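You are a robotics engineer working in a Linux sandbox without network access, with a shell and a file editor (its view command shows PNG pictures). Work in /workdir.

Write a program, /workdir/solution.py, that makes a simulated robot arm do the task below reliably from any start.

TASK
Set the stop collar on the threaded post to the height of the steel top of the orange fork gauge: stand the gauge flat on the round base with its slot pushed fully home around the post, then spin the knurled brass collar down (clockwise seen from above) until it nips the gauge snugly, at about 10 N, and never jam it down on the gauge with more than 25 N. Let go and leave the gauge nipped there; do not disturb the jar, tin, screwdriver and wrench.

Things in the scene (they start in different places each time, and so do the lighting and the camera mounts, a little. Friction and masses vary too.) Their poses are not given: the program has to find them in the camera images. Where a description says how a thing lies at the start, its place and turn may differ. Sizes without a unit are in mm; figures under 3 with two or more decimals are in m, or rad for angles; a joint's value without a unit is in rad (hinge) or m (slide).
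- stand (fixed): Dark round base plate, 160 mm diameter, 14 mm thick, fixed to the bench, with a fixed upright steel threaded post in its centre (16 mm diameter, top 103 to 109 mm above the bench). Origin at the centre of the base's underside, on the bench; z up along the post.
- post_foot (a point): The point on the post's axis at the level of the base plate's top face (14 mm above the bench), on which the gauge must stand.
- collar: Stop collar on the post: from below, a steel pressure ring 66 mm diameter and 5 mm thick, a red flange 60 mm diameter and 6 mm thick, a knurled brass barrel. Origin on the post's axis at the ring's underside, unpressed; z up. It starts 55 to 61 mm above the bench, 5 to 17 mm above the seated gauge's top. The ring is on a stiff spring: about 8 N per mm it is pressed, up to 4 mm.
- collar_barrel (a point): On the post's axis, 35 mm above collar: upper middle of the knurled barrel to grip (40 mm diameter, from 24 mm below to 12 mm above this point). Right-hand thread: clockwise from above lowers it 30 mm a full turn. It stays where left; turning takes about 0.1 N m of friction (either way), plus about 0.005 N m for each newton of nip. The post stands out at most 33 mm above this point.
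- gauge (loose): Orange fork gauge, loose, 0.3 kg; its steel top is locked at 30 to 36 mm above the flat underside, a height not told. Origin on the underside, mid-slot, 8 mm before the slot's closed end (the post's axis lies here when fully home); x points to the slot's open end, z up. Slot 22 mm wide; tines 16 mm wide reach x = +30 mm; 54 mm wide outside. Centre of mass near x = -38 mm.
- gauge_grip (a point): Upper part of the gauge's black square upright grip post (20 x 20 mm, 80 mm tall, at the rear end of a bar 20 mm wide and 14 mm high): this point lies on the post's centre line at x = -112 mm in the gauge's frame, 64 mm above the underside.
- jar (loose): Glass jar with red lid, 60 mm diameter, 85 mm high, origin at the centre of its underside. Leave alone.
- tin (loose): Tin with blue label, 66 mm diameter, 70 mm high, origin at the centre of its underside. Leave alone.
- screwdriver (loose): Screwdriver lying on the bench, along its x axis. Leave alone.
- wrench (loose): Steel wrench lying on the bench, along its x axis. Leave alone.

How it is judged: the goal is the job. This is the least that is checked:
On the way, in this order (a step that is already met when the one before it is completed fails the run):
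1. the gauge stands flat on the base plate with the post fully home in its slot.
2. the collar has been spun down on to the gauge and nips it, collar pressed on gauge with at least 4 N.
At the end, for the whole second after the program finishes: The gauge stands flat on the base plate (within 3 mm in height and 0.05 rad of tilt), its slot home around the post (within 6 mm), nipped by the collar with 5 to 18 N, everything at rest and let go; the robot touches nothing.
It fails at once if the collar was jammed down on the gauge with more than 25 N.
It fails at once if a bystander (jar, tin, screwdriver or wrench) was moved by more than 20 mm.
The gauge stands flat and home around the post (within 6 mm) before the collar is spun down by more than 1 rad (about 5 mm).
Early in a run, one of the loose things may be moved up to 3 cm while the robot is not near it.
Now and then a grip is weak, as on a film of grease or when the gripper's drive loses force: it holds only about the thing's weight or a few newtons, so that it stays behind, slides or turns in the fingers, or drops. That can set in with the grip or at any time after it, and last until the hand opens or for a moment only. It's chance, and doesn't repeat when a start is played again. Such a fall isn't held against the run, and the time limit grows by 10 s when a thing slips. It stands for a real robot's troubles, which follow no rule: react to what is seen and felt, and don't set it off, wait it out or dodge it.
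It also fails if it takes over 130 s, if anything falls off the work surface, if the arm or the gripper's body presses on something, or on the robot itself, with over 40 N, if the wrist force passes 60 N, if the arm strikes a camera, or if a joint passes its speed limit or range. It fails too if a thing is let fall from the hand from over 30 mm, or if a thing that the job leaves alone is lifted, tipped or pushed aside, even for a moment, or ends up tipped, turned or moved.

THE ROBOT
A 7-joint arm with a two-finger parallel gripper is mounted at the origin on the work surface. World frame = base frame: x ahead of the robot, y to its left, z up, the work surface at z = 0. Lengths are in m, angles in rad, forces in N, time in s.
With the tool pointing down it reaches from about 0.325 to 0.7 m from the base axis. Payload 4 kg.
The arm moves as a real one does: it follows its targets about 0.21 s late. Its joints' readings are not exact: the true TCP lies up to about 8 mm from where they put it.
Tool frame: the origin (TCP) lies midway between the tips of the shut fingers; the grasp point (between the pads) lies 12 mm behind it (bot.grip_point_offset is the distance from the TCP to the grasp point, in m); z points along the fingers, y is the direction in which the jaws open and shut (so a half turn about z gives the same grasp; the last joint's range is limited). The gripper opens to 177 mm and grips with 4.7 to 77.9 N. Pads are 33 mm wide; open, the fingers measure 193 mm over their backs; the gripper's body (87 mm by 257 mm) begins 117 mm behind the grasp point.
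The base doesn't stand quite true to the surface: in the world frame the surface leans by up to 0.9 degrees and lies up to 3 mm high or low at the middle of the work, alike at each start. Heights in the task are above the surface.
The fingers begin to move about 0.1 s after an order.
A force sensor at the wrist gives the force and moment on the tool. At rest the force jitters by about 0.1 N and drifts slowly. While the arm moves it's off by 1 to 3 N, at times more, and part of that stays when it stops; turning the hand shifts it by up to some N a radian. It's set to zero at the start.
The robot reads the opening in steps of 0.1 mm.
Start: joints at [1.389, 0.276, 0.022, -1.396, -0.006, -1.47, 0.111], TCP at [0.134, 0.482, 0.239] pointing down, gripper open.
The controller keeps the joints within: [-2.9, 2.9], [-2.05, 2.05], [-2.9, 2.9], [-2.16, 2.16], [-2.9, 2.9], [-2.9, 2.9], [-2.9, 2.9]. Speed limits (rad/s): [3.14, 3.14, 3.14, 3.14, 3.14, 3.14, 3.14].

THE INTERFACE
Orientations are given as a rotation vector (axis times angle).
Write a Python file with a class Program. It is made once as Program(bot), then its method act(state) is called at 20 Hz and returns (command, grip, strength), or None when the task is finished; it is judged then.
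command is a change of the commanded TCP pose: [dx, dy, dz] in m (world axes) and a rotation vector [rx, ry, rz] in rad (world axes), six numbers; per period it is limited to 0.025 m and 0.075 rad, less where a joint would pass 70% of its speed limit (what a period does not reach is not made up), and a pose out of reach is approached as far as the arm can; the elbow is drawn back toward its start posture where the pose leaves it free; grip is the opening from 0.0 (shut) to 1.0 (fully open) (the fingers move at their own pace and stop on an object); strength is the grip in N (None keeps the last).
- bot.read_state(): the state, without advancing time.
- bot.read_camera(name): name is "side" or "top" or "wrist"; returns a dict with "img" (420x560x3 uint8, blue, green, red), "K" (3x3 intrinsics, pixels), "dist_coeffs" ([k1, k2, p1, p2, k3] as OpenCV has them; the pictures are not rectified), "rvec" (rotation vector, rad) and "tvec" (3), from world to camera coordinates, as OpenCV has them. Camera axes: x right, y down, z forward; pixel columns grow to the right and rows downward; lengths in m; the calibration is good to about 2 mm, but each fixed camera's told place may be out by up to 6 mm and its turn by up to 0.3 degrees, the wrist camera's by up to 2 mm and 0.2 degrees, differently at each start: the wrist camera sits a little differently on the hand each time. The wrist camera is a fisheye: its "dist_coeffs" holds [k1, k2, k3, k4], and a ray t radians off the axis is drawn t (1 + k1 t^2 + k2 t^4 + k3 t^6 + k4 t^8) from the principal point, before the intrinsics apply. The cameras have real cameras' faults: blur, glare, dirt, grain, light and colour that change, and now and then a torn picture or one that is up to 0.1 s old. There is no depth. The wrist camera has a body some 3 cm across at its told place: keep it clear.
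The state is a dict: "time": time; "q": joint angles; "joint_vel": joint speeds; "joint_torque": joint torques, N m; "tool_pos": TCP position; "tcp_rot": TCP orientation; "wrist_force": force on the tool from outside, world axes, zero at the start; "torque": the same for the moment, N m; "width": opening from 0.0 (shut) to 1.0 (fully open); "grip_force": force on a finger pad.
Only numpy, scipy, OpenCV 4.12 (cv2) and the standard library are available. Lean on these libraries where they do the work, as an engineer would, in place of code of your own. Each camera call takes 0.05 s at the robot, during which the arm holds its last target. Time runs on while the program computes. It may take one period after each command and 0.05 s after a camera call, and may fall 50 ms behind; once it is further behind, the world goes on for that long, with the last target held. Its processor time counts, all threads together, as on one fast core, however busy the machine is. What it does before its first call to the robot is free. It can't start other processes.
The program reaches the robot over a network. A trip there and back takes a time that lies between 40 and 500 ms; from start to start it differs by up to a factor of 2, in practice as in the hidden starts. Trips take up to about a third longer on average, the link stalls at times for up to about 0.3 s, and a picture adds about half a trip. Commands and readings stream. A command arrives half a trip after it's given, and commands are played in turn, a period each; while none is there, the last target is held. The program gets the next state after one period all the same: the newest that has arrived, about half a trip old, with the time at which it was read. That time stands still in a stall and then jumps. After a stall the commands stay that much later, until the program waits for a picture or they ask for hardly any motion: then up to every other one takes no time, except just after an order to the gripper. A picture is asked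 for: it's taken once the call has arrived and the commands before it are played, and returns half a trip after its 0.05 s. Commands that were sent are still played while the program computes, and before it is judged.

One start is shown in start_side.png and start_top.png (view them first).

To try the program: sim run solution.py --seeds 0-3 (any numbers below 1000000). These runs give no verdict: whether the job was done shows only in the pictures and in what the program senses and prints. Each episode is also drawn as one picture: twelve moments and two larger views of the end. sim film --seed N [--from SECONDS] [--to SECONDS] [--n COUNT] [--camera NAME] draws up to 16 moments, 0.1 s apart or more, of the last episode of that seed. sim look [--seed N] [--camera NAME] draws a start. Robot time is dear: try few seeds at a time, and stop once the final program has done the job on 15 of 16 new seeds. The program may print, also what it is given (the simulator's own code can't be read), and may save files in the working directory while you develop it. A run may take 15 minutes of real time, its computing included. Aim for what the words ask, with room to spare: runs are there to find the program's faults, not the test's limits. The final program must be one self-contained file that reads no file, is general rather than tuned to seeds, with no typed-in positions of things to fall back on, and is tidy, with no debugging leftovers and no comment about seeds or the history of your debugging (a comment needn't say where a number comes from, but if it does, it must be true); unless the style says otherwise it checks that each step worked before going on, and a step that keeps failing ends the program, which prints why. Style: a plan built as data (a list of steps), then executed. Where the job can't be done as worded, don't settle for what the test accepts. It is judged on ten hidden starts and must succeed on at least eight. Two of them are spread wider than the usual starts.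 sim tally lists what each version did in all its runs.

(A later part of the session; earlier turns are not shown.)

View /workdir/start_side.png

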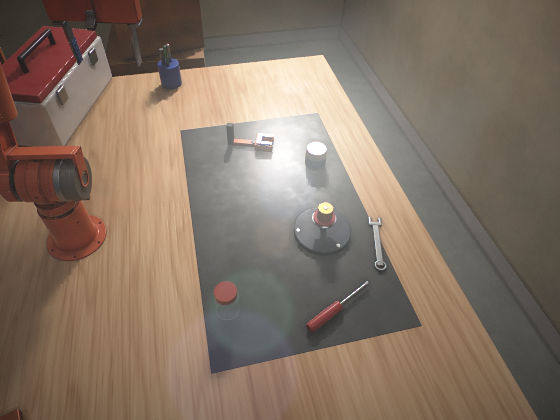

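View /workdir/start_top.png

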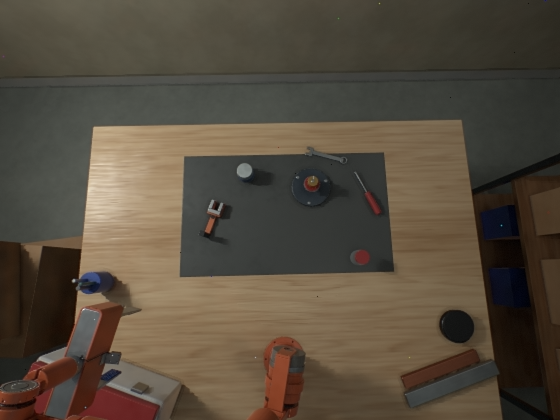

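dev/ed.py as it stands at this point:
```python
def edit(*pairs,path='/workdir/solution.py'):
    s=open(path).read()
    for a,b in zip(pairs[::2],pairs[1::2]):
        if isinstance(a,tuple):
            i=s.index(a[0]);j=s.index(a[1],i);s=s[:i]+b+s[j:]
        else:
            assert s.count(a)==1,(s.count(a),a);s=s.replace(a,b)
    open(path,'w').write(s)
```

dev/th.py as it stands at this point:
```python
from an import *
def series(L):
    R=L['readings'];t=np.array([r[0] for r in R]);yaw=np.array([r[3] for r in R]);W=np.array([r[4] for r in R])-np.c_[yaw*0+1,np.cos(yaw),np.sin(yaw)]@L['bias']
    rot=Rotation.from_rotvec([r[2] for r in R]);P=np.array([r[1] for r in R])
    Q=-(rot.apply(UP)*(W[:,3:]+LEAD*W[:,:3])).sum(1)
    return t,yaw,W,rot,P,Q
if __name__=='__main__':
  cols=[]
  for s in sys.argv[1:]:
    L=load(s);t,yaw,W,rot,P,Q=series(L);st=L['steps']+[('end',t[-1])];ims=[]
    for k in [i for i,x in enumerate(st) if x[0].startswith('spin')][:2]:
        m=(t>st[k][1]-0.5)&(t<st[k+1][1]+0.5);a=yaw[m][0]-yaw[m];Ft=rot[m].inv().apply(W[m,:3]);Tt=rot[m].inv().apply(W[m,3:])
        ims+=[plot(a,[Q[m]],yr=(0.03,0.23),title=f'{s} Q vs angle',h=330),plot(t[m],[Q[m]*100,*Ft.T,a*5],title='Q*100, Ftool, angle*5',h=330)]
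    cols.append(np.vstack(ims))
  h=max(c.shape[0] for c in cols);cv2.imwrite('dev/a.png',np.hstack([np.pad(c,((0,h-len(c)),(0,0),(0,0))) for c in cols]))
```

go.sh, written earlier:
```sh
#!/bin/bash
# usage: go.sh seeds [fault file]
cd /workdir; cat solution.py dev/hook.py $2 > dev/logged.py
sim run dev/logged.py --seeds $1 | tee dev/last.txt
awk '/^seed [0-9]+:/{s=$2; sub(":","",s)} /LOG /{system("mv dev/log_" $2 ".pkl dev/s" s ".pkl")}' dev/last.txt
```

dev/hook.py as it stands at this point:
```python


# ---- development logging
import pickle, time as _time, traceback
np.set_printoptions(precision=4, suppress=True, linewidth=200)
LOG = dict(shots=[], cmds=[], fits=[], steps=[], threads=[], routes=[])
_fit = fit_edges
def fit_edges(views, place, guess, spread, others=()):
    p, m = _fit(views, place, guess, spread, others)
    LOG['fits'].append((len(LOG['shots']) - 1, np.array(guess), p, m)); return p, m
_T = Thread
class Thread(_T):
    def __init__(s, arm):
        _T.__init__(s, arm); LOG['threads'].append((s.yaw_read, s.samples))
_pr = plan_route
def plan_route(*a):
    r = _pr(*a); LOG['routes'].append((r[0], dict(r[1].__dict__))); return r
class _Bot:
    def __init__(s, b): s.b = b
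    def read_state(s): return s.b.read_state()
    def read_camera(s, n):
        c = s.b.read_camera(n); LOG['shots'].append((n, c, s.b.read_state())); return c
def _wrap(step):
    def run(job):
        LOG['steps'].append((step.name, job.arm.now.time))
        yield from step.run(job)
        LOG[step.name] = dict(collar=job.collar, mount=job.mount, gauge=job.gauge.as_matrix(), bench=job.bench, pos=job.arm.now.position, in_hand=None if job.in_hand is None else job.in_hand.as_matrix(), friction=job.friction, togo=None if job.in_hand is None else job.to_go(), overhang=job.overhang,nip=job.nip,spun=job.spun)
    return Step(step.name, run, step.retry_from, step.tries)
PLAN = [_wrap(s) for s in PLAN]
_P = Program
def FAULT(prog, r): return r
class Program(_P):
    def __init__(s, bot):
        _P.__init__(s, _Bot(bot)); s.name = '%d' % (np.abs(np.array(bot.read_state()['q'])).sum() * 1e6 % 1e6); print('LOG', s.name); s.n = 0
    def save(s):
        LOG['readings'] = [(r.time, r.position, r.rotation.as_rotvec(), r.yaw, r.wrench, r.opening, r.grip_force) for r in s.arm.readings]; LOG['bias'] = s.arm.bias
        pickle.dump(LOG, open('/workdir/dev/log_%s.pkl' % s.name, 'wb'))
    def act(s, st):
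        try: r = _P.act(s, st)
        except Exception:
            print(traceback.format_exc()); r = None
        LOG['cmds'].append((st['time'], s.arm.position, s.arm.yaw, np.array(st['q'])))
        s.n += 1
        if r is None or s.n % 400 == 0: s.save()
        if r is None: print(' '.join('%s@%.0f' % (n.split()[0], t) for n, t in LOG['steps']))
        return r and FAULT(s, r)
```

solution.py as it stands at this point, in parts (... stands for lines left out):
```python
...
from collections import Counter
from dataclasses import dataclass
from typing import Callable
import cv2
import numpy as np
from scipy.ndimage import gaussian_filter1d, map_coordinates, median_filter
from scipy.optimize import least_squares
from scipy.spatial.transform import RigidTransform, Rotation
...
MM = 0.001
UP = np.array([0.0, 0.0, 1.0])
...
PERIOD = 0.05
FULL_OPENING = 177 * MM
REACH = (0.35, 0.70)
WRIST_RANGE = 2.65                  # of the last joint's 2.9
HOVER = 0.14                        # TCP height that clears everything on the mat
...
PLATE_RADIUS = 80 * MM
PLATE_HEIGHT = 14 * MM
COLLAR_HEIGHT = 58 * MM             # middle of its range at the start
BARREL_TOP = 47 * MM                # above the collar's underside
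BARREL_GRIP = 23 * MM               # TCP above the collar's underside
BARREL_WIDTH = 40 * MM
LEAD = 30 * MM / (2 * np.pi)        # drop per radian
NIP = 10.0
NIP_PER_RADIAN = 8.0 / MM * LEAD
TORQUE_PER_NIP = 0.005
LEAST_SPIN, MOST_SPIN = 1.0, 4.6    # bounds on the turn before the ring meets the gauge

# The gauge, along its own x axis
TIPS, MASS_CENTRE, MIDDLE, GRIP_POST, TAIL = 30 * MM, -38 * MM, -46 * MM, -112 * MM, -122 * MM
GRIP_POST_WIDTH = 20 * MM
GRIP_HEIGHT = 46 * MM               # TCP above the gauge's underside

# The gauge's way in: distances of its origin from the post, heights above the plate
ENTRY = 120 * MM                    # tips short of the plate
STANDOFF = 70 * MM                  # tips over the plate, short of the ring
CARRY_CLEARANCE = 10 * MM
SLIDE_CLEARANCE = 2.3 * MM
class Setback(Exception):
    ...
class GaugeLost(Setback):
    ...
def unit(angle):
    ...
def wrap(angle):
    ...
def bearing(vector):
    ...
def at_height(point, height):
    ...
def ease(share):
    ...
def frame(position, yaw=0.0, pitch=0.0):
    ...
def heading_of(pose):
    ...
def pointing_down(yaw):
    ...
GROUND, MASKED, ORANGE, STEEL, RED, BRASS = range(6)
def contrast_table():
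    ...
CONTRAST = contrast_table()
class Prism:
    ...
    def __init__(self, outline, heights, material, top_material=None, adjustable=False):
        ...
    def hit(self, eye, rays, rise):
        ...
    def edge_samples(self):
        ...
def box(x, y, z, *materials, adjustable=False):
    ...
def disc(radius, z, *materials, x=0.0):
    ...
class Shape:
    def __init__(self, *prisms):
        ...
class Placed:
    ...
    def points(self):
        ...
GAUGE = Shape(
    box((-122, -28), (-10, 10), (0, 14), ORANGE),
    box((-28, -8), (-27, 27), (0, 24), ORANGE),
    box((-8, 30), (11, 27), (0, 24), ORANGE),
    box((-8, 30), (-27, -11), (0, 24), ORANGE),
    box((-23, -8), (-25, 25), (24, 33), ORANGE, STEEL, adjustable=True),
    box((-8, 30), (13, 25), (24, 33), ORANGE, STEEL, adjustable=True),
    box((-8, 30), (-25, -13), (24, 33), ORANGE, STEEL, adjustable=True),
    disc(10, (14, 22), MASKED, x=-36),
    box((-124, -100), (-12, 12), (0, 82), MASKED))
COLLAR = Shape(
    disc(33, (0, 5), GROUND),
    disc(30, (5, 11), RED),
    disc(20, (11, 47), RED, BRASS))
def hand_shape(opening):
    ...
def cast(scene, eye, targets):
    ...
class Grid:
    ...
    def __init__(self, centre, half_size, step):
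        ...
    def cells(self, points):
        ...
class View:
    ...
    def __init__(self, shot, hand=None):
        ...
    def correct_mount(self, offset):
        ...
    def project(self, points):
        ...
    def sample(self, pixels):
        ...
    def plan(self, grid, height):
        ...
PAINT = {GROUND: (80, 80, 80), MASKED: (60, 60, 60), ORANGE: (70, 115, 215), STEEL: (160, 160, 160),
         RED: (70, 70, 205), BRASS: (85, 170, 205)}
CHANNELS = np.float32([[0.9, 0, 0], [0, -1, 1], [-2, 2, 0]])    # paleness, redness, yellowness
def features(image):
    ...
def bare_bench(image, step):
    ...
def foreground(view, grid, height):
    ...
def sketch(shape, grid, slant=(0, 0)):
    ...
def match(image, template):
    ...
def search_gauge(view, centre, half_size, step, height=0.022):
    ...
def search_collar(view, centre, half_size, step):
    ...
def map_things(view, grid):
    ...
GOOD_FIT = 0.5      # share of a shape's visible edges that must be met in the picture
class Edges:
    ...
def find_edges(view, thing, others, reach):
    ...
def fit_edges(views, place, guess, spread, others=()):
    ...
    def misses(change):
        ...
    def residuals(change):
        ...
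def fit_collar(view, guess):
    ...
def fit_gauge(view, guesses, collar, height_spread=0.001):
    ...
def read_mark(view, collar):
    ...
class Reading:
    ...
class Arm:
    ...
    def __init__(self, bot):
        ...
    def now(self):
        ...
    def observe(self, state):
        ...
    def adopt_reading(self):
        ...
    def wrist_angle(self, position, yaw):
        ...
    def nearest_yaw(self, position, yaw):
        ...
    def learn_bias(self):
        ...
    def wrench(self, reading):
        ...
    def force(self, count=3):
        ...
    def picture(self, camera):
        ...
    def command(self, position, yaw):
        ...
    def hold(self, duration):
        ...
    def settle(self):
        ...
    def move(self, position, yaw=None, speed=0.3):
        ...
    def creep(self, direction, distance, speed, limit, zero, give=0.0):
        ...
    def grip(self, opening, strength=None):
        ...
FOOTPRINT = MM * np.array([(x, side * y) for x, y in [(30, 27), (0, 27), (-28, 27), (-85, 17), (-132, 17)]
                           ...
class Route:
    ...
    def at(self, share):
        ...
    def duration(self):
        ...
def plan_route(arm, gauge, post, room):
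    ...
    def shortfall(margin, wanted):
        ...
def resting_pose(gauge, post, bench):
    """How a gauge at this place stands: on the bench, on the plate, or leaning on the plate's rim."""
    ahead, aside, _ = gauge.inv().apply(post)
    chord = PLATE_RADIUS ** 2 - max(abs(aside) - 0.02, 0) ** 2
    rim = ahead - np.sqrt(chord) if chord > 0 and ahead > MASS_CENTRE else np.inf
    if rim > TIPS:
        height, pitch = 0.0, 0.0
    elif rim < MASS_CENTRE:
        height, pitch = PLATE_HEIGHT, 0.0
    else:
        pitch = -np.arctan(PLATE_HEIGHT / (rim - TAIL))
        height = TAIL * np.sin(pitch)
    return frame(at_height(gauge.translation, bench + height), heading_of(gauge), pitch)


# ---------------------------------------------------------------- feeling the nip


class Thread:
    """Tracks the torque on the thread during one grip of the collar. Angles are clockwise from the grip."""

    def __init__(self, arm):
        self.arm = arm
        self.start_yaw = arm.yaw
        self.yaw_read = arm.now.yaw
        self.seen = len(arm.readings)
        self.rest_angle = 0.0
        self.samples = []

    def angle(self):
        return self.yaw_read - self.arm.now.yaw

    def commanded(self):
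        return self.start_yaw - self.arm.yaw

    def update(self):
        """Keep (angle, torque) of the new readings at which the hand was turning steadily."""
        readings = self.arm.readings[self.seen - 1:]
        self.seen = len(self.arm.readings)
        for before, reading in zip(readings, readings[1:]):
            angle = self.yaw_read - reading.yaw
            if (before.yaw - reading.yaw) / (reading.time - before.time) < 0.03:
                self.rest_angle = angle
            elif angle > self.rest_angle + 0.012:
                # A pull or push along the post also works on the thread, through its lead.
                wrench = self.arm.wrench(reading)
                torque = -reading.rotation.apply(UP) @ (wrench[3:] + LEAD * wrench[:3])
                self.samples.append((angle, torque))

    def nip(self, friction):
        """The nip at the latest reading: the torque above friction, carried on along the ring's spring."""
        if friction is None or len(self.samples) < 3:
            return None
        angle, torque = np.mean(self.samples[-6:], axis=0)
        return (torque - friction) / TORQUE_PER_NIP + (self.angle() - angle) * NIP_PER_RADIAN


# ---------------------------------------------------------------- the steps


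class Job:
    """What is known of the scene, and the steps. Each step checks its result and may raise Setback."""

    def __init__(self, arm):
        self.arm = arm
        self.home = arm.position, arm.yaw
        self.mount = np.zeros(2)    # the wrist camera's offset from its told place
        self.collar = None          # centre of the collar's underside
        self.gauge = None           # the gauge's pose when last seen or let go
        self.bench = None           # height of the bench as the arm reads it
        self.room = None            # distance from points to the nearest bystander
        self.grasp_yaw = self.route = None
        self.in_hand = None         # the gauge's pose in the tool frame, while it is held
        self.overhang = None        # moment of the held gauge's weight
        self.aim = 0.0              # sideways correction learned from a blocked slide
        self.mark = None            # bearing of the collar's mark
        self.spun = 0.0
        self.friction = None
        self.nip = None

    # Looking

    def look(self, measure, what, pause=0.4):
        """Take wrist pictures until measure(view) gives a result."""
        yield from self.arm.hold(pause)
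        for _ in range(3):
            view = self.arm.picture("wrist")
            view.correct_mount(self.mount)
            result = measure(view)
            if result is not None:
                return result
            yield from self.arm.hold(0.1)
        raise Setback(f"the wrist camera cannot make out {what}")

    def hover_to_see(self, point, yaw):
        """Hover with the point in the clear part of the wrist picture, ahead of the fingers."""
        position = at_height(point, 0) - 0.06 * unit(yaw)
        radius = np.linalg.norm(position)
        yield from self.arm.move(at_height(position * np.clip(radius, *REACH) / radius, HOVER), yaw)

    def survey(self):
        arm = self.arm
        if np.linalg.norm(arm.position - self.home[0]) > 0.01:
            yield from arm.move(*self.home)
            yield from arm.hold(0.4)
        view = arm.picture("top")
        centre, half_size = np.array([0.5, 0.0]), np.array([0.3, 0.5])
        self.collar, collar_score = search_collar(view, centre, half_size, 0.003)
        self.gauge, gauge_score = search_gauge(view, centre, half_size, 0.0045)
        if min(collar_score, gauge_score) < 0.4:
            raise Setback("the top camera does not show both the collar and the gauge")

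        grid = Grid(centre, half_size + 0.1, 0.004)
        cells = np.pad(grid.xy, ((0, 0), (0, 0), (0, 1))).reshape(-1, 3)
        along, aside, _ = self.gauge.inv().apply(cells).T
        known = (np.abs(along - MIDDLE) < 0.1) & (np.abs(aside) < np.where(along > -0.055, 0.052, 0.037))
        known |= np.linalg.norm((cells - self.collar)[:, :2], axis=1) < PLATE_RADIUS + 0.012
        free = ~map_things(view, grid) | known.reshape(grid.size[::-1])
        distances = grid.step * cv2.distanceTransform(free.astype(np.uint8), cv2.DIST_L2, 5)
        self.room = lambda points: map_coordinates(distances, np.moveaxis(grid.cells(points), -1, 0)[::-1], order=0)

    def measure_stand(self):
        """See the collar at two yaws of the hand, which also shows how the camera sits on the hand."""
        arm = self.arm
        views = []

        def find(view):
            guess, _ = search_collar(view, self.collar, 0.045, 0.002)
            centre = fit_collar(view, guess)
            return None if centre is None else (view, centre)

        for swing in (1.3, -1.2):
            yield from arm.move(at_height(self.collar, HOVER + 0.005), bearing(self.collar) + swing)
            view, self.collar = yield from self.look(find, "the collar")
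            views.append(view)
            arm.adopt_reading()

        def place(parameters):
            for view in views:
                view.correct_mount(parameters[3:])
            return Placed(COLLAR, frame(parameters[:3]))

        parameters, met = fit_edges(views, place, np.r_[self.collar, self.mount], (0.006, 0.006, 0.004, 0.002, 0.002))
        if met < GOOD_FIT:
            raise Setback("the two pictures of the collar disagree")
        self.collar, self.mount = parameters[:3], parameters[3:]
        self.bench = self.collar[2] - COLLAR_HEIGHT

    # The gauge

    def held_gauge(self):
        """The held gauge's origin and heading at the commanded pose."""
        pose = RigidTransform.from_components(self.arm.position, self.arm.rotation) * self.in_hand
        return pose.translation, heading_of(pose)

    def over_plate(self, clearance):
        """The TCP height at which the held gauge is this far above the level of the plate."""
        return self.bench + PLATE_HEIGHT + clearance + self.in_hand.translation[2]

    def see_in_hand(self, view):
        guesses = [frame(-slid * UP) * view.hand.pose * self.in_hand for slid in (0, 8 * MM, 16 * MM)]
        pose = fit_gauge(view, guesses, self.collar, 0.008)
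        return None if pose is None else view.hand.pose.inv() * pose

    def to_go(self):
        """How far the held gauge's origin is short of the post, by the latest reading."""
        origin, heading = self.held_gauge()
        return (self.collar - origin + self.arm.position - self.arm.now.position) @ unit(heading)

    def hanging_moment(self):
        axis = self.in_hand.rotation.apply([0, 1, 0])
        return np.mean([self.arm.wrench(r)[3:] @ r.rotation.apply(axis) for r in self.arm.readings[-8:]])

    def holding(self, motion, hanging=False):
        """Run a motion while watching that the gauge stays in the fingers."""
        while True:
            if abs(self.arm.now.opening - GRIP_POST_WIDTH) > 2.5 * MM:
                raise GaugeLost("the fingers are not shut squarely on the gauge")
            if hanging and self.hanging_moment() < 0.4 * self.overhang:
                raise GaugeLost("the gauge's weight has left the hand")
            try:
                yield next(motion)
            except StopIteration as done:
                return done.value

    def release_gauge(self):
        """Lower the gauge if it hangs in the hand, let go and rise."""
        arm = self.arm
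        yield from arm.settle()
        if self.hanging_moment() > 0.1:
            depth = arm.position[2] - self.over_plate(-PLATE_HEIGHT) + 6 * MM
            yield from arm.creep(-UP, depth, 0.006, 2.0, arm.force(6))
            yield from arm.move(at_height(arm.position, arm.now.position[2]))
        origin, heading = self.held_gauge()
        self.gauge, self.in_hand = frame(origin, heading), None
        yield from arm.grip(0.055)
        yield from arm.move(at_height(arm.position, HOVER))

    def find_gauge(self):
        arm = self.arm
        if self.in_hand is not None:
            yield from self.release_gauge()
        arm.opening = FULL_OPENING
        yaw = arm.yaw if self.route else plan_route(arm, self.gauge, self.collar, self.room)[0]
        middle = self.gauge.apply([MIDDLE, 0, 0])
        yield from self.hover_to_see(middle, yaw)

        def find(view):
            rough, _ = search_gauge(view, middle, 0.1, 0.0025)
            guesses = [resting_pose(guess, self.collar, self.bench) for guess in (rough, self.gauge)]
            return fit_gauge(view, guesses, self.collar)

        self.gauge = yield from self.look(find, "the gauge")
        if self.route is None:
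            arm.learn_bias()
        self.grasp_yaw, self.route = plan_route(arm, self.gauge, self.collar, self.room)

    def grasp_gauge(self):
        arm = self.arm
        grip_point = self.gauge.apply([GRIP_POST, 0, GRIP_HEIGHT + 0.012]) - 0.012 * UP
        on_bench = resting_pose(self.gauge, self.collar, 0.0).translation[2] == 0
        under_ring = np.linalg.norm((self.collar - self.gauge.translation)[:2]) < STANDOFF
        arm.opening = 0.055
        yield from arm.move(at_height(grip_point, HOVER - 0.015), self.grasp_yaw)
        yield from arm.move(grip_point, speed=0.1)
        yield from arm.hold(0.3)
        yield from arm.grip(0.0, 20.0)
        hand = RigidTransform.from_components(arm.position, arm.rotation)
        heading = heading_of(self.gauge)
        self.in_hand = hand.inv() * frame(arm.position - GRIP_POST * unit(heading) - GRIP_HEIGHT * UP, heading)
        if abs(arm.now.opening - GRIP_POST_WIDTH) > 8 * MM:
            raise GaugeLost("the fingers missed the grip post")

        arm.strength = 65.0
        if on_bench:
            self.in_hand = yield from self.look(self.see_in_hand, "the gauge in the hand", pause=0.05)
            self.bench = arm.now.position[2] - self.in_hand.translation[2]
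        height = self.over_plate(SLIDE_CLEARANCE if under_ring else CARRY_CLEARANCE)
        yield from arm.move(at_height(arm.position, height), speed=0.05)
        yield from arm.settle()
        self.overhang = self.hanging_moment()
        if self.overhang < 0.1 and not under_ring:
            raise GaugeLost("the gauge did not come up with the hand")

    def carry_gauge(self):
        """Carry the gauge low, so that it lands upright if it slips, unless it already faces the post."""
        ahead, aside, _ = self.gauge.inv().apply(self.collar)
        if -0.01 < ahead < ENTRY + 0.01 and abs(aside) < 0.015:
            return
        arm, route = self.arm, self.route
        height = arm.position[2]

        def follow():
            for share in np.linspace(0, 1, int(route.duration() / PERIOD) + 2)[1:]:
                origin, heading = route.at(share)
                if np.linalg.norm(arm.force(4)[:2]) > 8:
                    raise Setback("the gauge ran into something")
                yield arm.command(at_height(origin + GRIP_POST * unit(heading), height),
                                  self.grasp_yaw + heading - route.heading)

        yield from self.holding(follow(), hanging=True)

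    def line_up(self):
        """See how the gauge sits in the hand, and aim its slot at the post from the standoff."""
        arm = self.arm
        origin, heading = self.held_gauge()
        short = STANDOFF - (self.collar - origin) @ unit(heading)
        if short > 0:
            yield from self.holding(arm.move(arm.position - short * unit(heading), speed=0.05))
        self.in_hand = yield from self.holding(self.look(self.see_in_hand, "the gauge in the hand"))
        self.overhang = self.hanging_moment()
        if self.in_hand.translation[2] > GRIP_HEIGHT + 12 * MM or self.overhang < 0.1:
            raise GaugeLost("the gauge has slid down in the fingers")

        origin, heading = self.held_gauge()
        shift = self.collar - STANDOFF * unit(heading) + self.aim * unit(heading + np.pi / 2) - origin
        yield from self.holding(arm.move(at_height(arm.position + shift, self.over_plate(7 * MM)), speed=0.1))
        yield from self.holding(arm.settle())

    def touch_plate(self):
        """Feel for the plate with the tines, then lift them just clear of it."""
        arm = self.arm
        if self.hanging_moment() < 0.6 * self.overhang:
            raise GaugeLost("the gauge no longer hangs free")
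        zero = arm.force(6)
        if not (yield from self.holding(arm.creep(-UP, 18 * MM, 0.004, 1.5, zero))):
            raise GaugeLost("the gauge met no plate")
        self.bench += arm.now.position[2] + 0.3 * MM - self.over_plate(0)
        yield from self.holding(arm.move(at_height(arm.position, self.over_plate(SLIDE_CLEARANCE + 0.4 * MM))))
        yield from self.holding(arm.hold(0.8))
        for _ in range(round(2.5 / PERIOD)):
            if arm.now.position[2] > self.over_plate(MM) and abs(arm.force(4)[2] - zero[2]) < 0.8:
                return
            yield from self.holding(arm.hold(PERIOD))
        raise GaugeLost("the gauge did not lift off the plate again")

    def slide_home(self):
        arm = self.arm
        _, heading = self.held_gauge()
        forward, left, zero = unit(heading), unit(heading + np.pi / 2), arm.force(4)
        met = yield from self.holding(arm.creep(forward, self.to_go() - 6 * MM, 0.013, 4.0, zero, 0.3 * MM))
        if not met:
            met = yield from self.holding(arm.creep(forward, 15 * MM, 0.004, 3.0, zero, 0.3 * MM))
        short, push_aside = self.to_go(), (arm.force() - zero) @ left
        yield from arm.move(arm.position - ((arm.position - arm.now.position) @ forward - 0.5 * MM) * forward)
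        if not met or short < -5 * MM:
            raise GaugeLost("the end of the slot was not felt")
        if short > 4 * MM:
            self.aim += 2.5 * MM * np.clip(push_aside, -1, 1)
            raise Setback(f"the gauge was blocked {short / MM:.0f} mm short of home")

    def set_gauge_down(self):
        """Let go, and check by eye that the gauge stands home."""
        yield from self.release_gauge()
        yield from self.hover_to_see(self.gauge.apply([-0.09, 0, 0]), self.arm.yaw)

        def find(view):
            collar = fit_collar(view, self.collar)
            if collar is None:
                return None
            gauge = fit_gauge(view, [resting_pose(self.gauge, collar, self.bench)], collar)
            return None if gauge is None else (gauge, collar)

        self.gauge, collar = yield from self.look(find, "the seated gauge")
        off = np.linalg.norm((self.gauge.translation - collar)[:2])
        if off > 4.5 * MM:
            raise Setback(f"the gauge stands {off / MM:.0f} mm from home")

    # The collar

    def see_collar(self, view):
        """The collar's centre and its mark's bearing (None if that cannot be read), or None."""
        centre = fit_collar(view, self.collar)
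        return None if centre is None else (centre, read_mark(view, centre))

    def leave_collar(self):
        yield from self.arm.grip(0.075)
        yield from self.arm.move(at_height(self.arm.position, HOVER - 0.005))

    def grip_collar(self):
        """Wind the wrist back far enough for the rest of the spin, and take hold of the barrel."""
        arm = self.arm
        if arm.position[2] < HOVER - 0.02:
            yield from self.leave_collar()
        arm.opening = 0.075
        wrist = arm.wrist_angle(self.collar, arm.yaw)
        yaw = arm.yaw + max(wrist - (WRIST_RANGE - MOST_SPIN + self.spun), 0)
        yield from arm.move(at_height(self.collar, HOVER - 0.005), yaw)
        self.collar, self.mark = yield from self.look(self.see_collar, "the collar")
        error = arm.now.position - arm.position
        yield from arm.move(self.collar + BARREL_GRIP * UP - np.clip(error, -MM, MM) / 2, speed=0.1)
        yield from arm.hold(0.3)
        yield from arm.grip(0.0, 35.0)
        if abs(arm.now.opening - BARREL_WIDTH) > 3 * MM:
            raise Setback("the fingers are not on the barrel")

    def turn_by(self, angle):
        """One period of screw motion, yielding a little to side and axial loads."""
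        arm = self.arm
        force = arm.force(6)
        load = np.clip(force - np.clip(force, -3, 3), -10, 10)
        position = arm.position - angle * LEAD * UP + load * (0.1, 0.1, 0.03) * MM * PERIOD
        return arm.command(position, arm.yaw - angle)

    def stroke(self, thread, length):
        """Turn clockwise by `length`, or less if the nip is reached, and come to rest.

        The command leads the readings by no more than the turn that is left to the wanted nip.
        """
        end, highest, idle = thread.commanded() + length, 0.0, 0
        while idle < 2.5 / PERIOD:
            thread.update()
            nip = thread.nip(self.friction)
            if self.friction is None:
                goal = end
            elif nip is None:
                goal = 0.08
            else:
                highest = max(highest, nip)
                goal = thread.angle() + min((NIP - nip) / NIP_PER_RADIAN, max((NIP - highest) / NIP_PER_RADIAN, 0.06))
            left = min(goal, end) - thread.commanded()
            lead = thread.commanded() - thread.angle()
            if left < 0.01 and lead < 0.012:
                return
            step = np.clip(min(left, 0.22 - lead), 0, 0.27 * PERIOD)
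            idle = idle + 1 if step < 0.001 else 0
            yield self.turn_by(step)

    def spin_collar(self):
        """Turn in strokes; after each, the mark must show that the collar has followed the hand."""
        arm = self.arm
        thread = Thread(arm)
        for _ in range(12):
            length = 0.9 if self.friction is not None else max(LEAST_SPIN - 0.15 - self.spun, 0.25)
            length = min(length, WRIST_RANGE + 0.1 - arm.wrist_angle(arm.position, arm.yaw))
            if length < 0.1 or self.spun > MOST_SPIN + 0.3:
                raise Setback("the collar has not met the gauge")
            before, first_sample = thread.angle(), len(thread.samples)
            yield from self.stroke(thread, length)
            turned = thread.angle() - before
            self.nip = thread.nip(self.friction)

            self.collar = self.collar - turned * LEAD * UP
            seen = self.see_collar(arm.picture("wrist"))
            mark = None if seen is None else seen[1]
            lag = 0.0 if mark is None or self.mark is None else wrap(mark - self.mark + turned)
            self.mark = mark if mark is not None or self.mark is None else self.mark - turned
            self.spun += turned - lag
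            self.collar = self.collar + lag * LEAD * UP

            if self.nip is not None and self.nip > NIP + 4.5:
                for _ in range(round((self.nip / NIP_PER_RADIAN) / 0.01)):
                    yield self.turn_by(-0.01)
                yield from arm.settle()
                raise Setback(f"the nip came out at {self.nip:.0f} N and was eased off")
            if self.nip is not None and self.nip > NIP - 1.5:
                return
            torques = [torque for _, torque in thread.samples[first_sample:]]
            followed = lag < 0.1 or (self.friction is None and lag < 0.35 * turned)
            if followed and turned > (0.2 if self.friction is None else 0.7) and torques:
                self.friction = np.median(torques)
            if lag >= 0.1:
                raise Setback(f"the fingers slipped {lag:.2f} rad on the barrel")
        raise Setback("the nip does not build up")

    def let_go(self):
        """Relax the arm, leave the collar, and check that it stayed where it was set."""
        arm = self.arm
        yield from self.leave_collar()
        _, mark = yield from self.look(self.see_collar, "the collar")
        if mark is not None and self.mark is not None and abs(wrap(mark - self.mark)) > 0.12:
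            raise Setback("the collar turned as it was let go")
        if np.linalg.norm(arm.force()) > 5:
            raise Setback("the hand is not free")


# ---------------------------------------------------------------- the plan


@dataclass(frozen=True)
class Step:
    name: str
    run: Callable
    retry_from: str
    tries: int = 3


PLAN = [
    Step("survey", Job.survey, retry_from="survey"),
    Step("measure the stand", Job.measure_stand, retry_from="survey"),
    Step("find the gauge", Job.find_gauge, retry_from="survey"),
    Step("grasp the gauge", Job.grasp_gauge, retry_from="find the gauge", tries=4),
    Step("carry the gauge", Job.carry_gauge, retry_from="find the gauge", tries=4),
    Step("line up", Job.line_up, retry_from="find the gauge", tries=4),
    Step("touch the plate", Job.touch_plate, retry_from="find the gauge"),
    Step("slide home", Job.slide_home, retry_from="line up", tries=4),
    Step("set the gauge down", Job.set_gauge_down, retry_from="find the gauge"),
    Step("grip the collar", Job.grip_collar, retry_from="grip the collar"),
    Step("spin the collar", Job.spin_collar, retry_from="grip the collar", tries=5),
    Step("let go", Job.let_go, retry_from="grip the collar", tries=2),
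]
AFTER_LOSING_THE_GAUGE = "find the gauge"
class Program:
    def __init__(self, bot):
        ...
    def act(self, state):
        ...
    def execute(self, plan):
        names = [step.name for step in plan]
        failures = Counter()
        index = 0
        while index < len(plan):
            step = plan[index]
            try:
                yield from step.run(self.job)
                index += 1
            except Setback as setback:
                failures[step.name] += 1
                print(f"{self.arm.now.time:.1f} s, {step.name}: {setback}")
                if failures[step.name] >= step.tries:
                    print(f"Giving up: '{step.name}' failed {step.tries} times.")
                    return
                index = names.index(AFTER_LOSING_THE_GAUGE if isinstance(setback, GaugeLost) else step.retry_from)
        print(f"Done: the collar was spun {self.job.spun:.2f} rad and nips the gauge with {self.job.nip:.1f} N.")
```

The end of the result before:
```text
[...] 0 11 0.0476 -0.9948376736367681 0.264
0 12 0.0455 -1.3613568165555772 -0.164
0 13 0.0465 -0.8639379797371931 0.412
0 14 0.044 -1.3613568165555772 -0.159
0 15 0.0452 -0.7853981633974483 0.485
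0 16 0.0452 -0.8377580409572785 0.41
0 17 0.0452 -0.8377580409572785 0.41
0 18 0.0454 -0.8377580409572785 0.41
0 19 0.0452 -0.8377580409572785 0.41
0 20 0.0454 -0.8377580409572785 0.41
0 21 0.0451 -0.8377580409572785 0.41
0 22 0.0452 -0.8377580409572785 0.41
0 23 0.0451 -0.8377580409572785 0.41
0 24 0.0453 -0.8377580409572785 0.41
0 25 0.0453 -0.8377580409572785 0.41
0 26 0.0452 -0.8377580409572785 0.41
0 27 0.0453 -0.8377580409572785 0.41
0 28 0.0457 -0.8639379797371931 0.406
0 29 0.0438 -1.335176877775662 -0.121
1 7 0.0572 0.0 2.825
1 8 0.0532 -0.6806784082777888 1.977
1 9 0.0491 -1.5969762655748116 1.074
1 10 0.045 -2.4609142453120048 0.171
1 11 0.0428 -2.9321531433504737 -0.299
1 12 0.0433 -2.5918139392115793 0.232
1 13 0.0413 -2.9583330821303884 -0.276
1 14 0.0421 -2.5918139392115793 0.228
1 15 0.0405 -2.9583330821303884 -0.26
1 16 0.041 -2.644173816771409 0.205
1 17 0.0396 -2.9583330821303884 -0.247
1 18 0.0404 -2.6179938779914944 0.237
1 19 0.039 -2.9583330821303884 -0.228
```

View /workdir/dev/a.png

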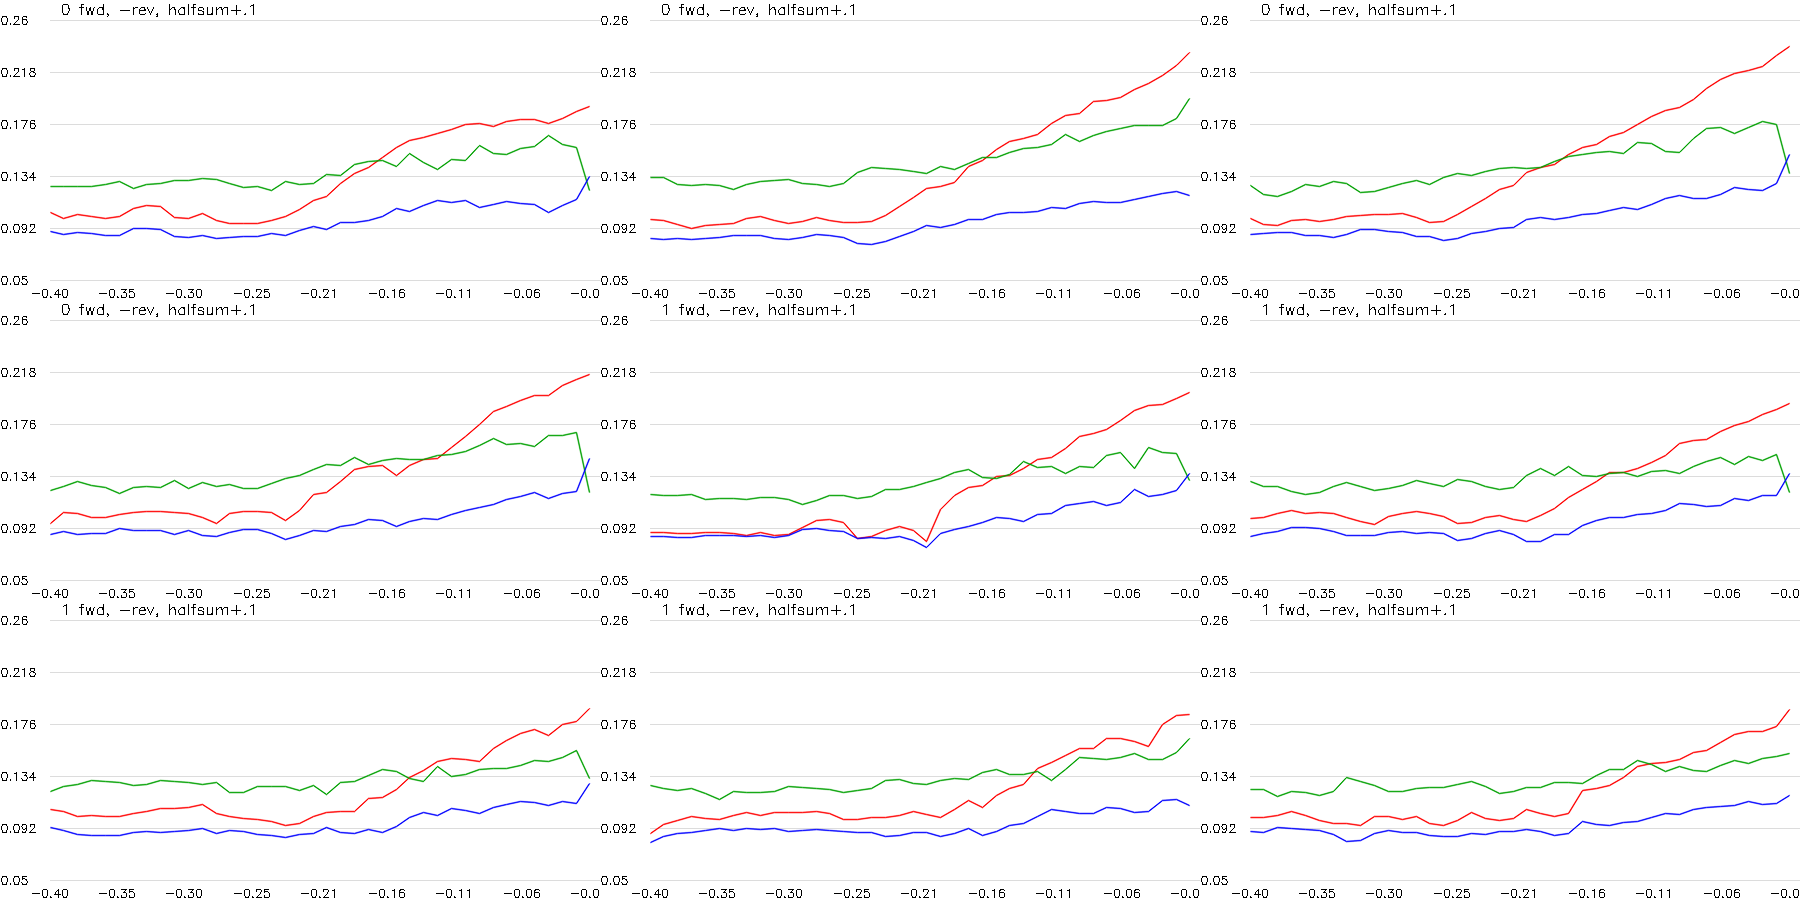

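```bash
cd /workdir; python3 - <<'E'
import sys;sys.path.insert(0,'/workdir/dev')
from ed import edit
edit(('NIP = 10.0','# The gauge, along'),'''NIP_PER_RADIAN = 7.5 / MM * LEAD    # the ring's spring, softened a little by the contacts
NIP_TURN = 10.3 / NIP_PER_RADIAN    # from first touch to a nip of about 10 N
LEAST_SPIN, MOST_SPIN = 0.7, 4.3    # safe bounds on the whole turn

''',
'''    """Tracks the torque on the thread during one grip of the collar. Angles are clockwise from the grip."""
''','''    """The torque on the thread during one grip of the collar. Angles are clockwise from the grip.

    The torque is level until the ring touches the gauge and climbs from there. How steeply it
    climbs depends on how the ring rubs on the gauge, so the nip is set by the angle past that knee.
    """
''',
'''        self.samples = []

''','''        self.samples = []
        self.alarm = None           # angle at which the climb was first noticed

''',
('    def nip(self, friction)','# ---------------------------------------------------------------- the steps'),'''    def watch_for_climb(self):
        if self.alarm is None and len(self.samples) > 12:
            angles, torques = np.transpose(self.samples)
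            earlier = torques[(angles > angles[-1] - 0.7) & (angles < angles[-1] - 0.1)]
            if len(earlier) > 6 and torques[-4:].mean() > np.median(earlier) + 0.03:
                self.alarm = angles[-1]

    def knee(self):
        """The angle of first touch: the corner of the level-then-rising line that fits best."""
        angles, torques = np.transpose([s for s in self.samples if -0.45 < s[0] - self.alarm < 0.06])
        corners = self.alarm - np.arange(0.02, 0.22, 0.005)
        ramps = np.maximum(angles - corners[:, None], 0)
        return corners[np.nanargmax(np.corrcoef(torques, ramps)[0, 1:])]

    def kept_climbing(self):
        """Whether the torque went on rising after the knee, as it must on a spring."""
        angles, torques = np.transpose(self.samples)
        past = angles - self.knee()
        parts = [torques[(past > low) & (past <= high)] for low, high in ((-0.3, 0), (0, 0.14), (0.14, 1))]
        return all(len(part) for part in parts) and (np.diff([np.median(part) for part in parts]) > (0, 0.015)).all()


''',
'        self.friction = None\n','',
'''        for _ in range(3):
            view = self.arm.picture("wrist")
            view.correct_mount(self.mount)
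            result = measure(view)
''','''        for _ in range(3):
            result = measure(self.wrist_view())
''',
'''    def look(self, measure''','''    def wrist_view(self):
        view = self.arm.picture("wrist")
        view.correct_mount(self.mount)
        return view

    def look(self, measure''',
('    def turn_by(self','    def let_go'),'''    def turn_by(self, angle):
        """One period of clockwise screw motion, yielding a little to side and axial loads."""
        arm = self.arm
        force, tolerated = arm.force(6), np.array([3, 3, 16])
        load = np.clip(force - np.clip(force, -tolerated, tolerated), -10, 10)
        return arm.command(arm.position - angle * LEAD * UP + 0.08 * MM * load * PERIOD, arm.yaw - angle)

    def check_followed(self, turned):
        """See by its mark that the collar has turned with the hand, and keep count of its turn."""
        self.collar = self.collar - turned * LEAD * UP
        expected = None if self.mark is None else self.mark - turned
        _, mark = self.see_collar(self.wrist_view()) or (None, None)
        lag = 0.0 if mark is None or expected is None else wrap(mark - expected)
        self.mark = expected if mark is None else mark
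        self.spun += turned - lag
        self.collar = self.collar + lag * LEAD * UP
        if abs(lag) > 0.09:
            raise Setback(f"the fingers slipped {abs(lag):.2f} rad on the barrel")

    def ease_collar(self):
        """On a second try the ring may already touch the gauge: lift it clear, to feel the touch anew."""
        if self.spun > LEAST_SPIN:
            for angle in np.diff(0.6 * ease(np.linspace(0, 1, 28))):
                yield self.turn_by(-angle)
            yield from self.arm.hold(0.4)
            self.check_followed(-0.6)

    def stroke(self, thread, length):
        """Turn by `length`, or to the nip once the knee is felt, and come to rest.

        The command never leads the readings by so much that a late knee could be overrun.
        """
        start, idle = thread.commanded(), 0.0
        while idle < 2.5:
            thread.update()
            if self.spun + thread.angle() - start > LEAST_SPIN:
                thread.watch_for_climb()
            goal = start + length if thread.alarm is None else thread.knee() + NIP_TURN
            left, lead = goal - thread.commanded(), thread.commanded() - thread.angle()
            if left < 0.005 and lead < 0.015:
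                return
            step = np.clip(min(left, 0.2 - lead), 0, 0.28 * PERIOD)
            idle = idle + PERIOD if step < 0.001 else 0.0
            yield self.turn_by(step)
        raise Setback("the hand does not follow the turn")

    def spin_collar(self):
        arm = self.arm
        thread = Thread(arm)
        while thread.alarm is None:
            length = min(1.1, WRIST_RANGE - arm.wrist_angle(arm.position, arm.yaw))
            if length < 0.1 or self.spun > MOST_SPIN + 0.5:
                raise Setback("the collar has not met the gauge")
            before = thread.angle()
            yield from self.stroke(thread, length)
            self.check_followed(thread.angle() - before)
        if not thread.kept_climbing():
            raise Setback("the torque did not build up as a nip does")
        self.nip = (thread.angle() - thread.knee()) * NIP_PER_RADIAN
        if self.nip > 14:
            raise Setback(f"the nip came out at {self.nip:.0f} N")

''',
'''        """Relax the arm, leave the collar, and check that it stayed where it was set."""
        arm = self.arm
''','''        """Leave the collar, and check that it stayed where it was set."""
''','np.linalg.norm(arm.force()) > 5','np.linalg.norm(self.arm.force()) > 5',
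'''    Step("spin the collar"''','''    Step("ease the collar", Job.ease_collar, retry_from="grip the collar"),
    Step("spin the collar"''',
'the collar was spun {self.job.spun:.2f} rad and nips the gauge with {self.job.nip:.1f} N.','spun {self.job.spun:.2f} rad, to a nip of {self.job.nip:.1f} N by the spring\'s travel.')
edit('friction=job.friction, ','',path='/workdir/dev/hook.py')
E
cat > dev/sum.py <<'E'
from th import *
ims=[]
for s in sys.argv[1:]:
    L=load(s);t,yaw,W,rot,P,Q=series(L);st=L['steps']+[('end',t[-1])]
    def span(n,n2=None):
        k=[i for i,x in enumerate(st) if x[0].startswith(n)]
        if not k: return None
        j=k[-1]+1 if n2 is None else min(k[-1]+n2,len(st)-1)
        return (t>st[k[-1]][1])&(t<st[j][1])
    out=f'{s}: '
    if 'set the gauge down' in L:
        G=RigidTransform.from_matrix(L['set the gauge down']['gauge']);f=[f for f in L['fits'] if len(f[2])==3 and L['shots'][f[0]][2]['time']>[x[1] for x in st if x[0].startswith('set')][-1]][0]
        out+=f"seat {G.inv().apply(f[2])[:2]*1e3} vs S {G.inv().apply(L['measure the stand']['collar'])[:2]*1e3} togo {L['slide home']['togo']*1e3:.1f} bench {L['measure the stand']['bench']*1e3:.1f} {L['grasp the gauge']['bench']*1e3:.1f} {L['touch the plate']['bench']*1e3:.1f} mount {L['measure the stand']['mount']*1e3} M {L['line up']['overhang']:.2f} S {L['measure the stand']['collar'][:2]}"
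    best={}
    for f in L['fits']: best[(f[0],len(f[2]))]=max(best.get((f[0],len(f[2])),0),f[3])
    print(out,'minmet %.2f'%min(best.values()))
    m=span('touch',3)
    if m is not None:
        h=heading_of(RigidTransform.from_matrix(L['set the gauge down']['gauge'])) if 'set the gauge down' in L else 0
        F=Rotation.from_euler('z',-h).apply(W[m,:3]);a=plot(t[m],[*F.T,(P[m,2]-P[m,2].min())*1e3],yr=(-15,15),w=900,h=250,title=f'{s} F fwd(r) left(g) up(b) z(k)',marks=[x[1] for x in st])
        m=span('spin');b=np.zeros_like(a)
        if m is not None:
            A=yaw[m][0]-yaw[m];b=plot(A,[Q[m],*(0.1+W[m,:3].T*0.004)],yr=(0.02,0.27),w=900,h=250,title='Q; F 0.1+0.004F',marks=[A.max()-L['spin the collar']['nip']/NIP_PER_RADIAN] if 'spin the collar' in L else [])
        ims.append(np.hstack([a,b]))
cv2.imwrite('dev/a.png',np.vstack(ims))
E
dev/go.sh 2-5; python3 dev/sum.py 2 3 4 5
```

View /workdir/dev/a.png

```text
seed 2: ran (59.58 s, 1.93 s of it while the program computed)
  peaks (forces smoothed over 0.04 s; joint_speed as a share of its limit): {'wrist_N': 30.65, 'joint_speed': 0.39}
  printed:
    LOG 680124
    Done: spun 2.23 rad, to a nip of 10.3 N by the spring's travel.
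    survey@0 measure@0 find@10 grasp@12 carry@19 line@20 touch@23 slide@26 set@34 grip@40 ease@44 spin@44 let@55
seed 3: ran (65.27 s, 1.82 s of it while the program computed)
  peaks (forces smoothed over 0.04 s; joint_speed as a share of its limit): {'wrist_N': 26.7, 'joint_speed': 0.42}
  printed:
    LOG 680102
    Done: spun 2.64 rad, to a nip of 10.7 N by the spring's travel.
    survey@0 measure@0 find@10 grasp@13 carry@20 line@21 touch@24 slide@27 set@35 grip@41 ease@48 spin@48 let@61
seed 4: ran (64.08 s, 1.84 s of it while the program computed)
  peaks (forces smoothed over 0.04 s; joint_speed as a share of its limit): {'wrist_N': 28.08, 'joint_speed': 0.42}
  printed:
    LOG 680094
    Done: spun 3.01 rad, to a nip of 10.5 N by the spring's travel.
    survey@0 measure@0 find@10 grasp@13 carry@19 line@21 touch@23 slide@26 set@33 grip@39 ease@46 spin@46 let@60
seed 5: ran (67.86 s, 2.58 s of it while the program computed)
  peaks (forces smoothed over 0.04 s; joint_speed as a share of its limit): {'wrist_N': 21.26, 'joint_speed': 0.45}
  printed:
    LOG 680110
    17.7 s, grasp the gauge: the gauge did not come up with the hand
    Done: spun 2.57 rad, to a nip of 10.4 N by the spring's travel.
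    survey@0 measure@0 find@9 grasp@12 find@18 grasp@21 carry@27 line@29 touch@32 slide@34 set@42 grip@47 ease@52 spin@52 let@64
seed 2 drawn, picture: /workdir/pics/film_10_2.png
seed 3 drawn, picture: /workdir/pics/film_10_3.png
seed 4 drawn, picture: /workdir/pics/film_10_4.png
seed 5 drawn, picture: /workdir/pics/film_10_5.png
4 run
2: seat [-0.5032 -2.114 ] vs S [-1.0291 -0.8128] togo -1.4 bench -2.4 -7.5 -1.9 mount [1.101  0.2208] M 0.19 S [ 0.5491 -0.0363] minmet 0.84
3: seat [-0.0527 -1.8668] vs S [ 0.3293 -0.623 ] togo -0.8 bench -0.3 -4.9 -0.4 mount [0.0837 0.7327] M 0.21 S [ 0.5641 -0.1967] minmet 0.50
4: seat [ 0.6105 -1.1704] vs S [ 0.9921 -0.7277] togo -0.3 bench -1.3 -8.6 -3.8 mount [-0.4853  0.6567] M 0.20 S [ 0.6609 -0.1754] minmet 0.75
5: seat [-1.0395 -1.5986] vs S [-1.6847 -0.5834] togo -1.7 bench -1.6 -7.7 -2.5 mount [-1.6062  0.0847] M 0.18 S [ 0.4967 -0.0252] minmet 0.70
```

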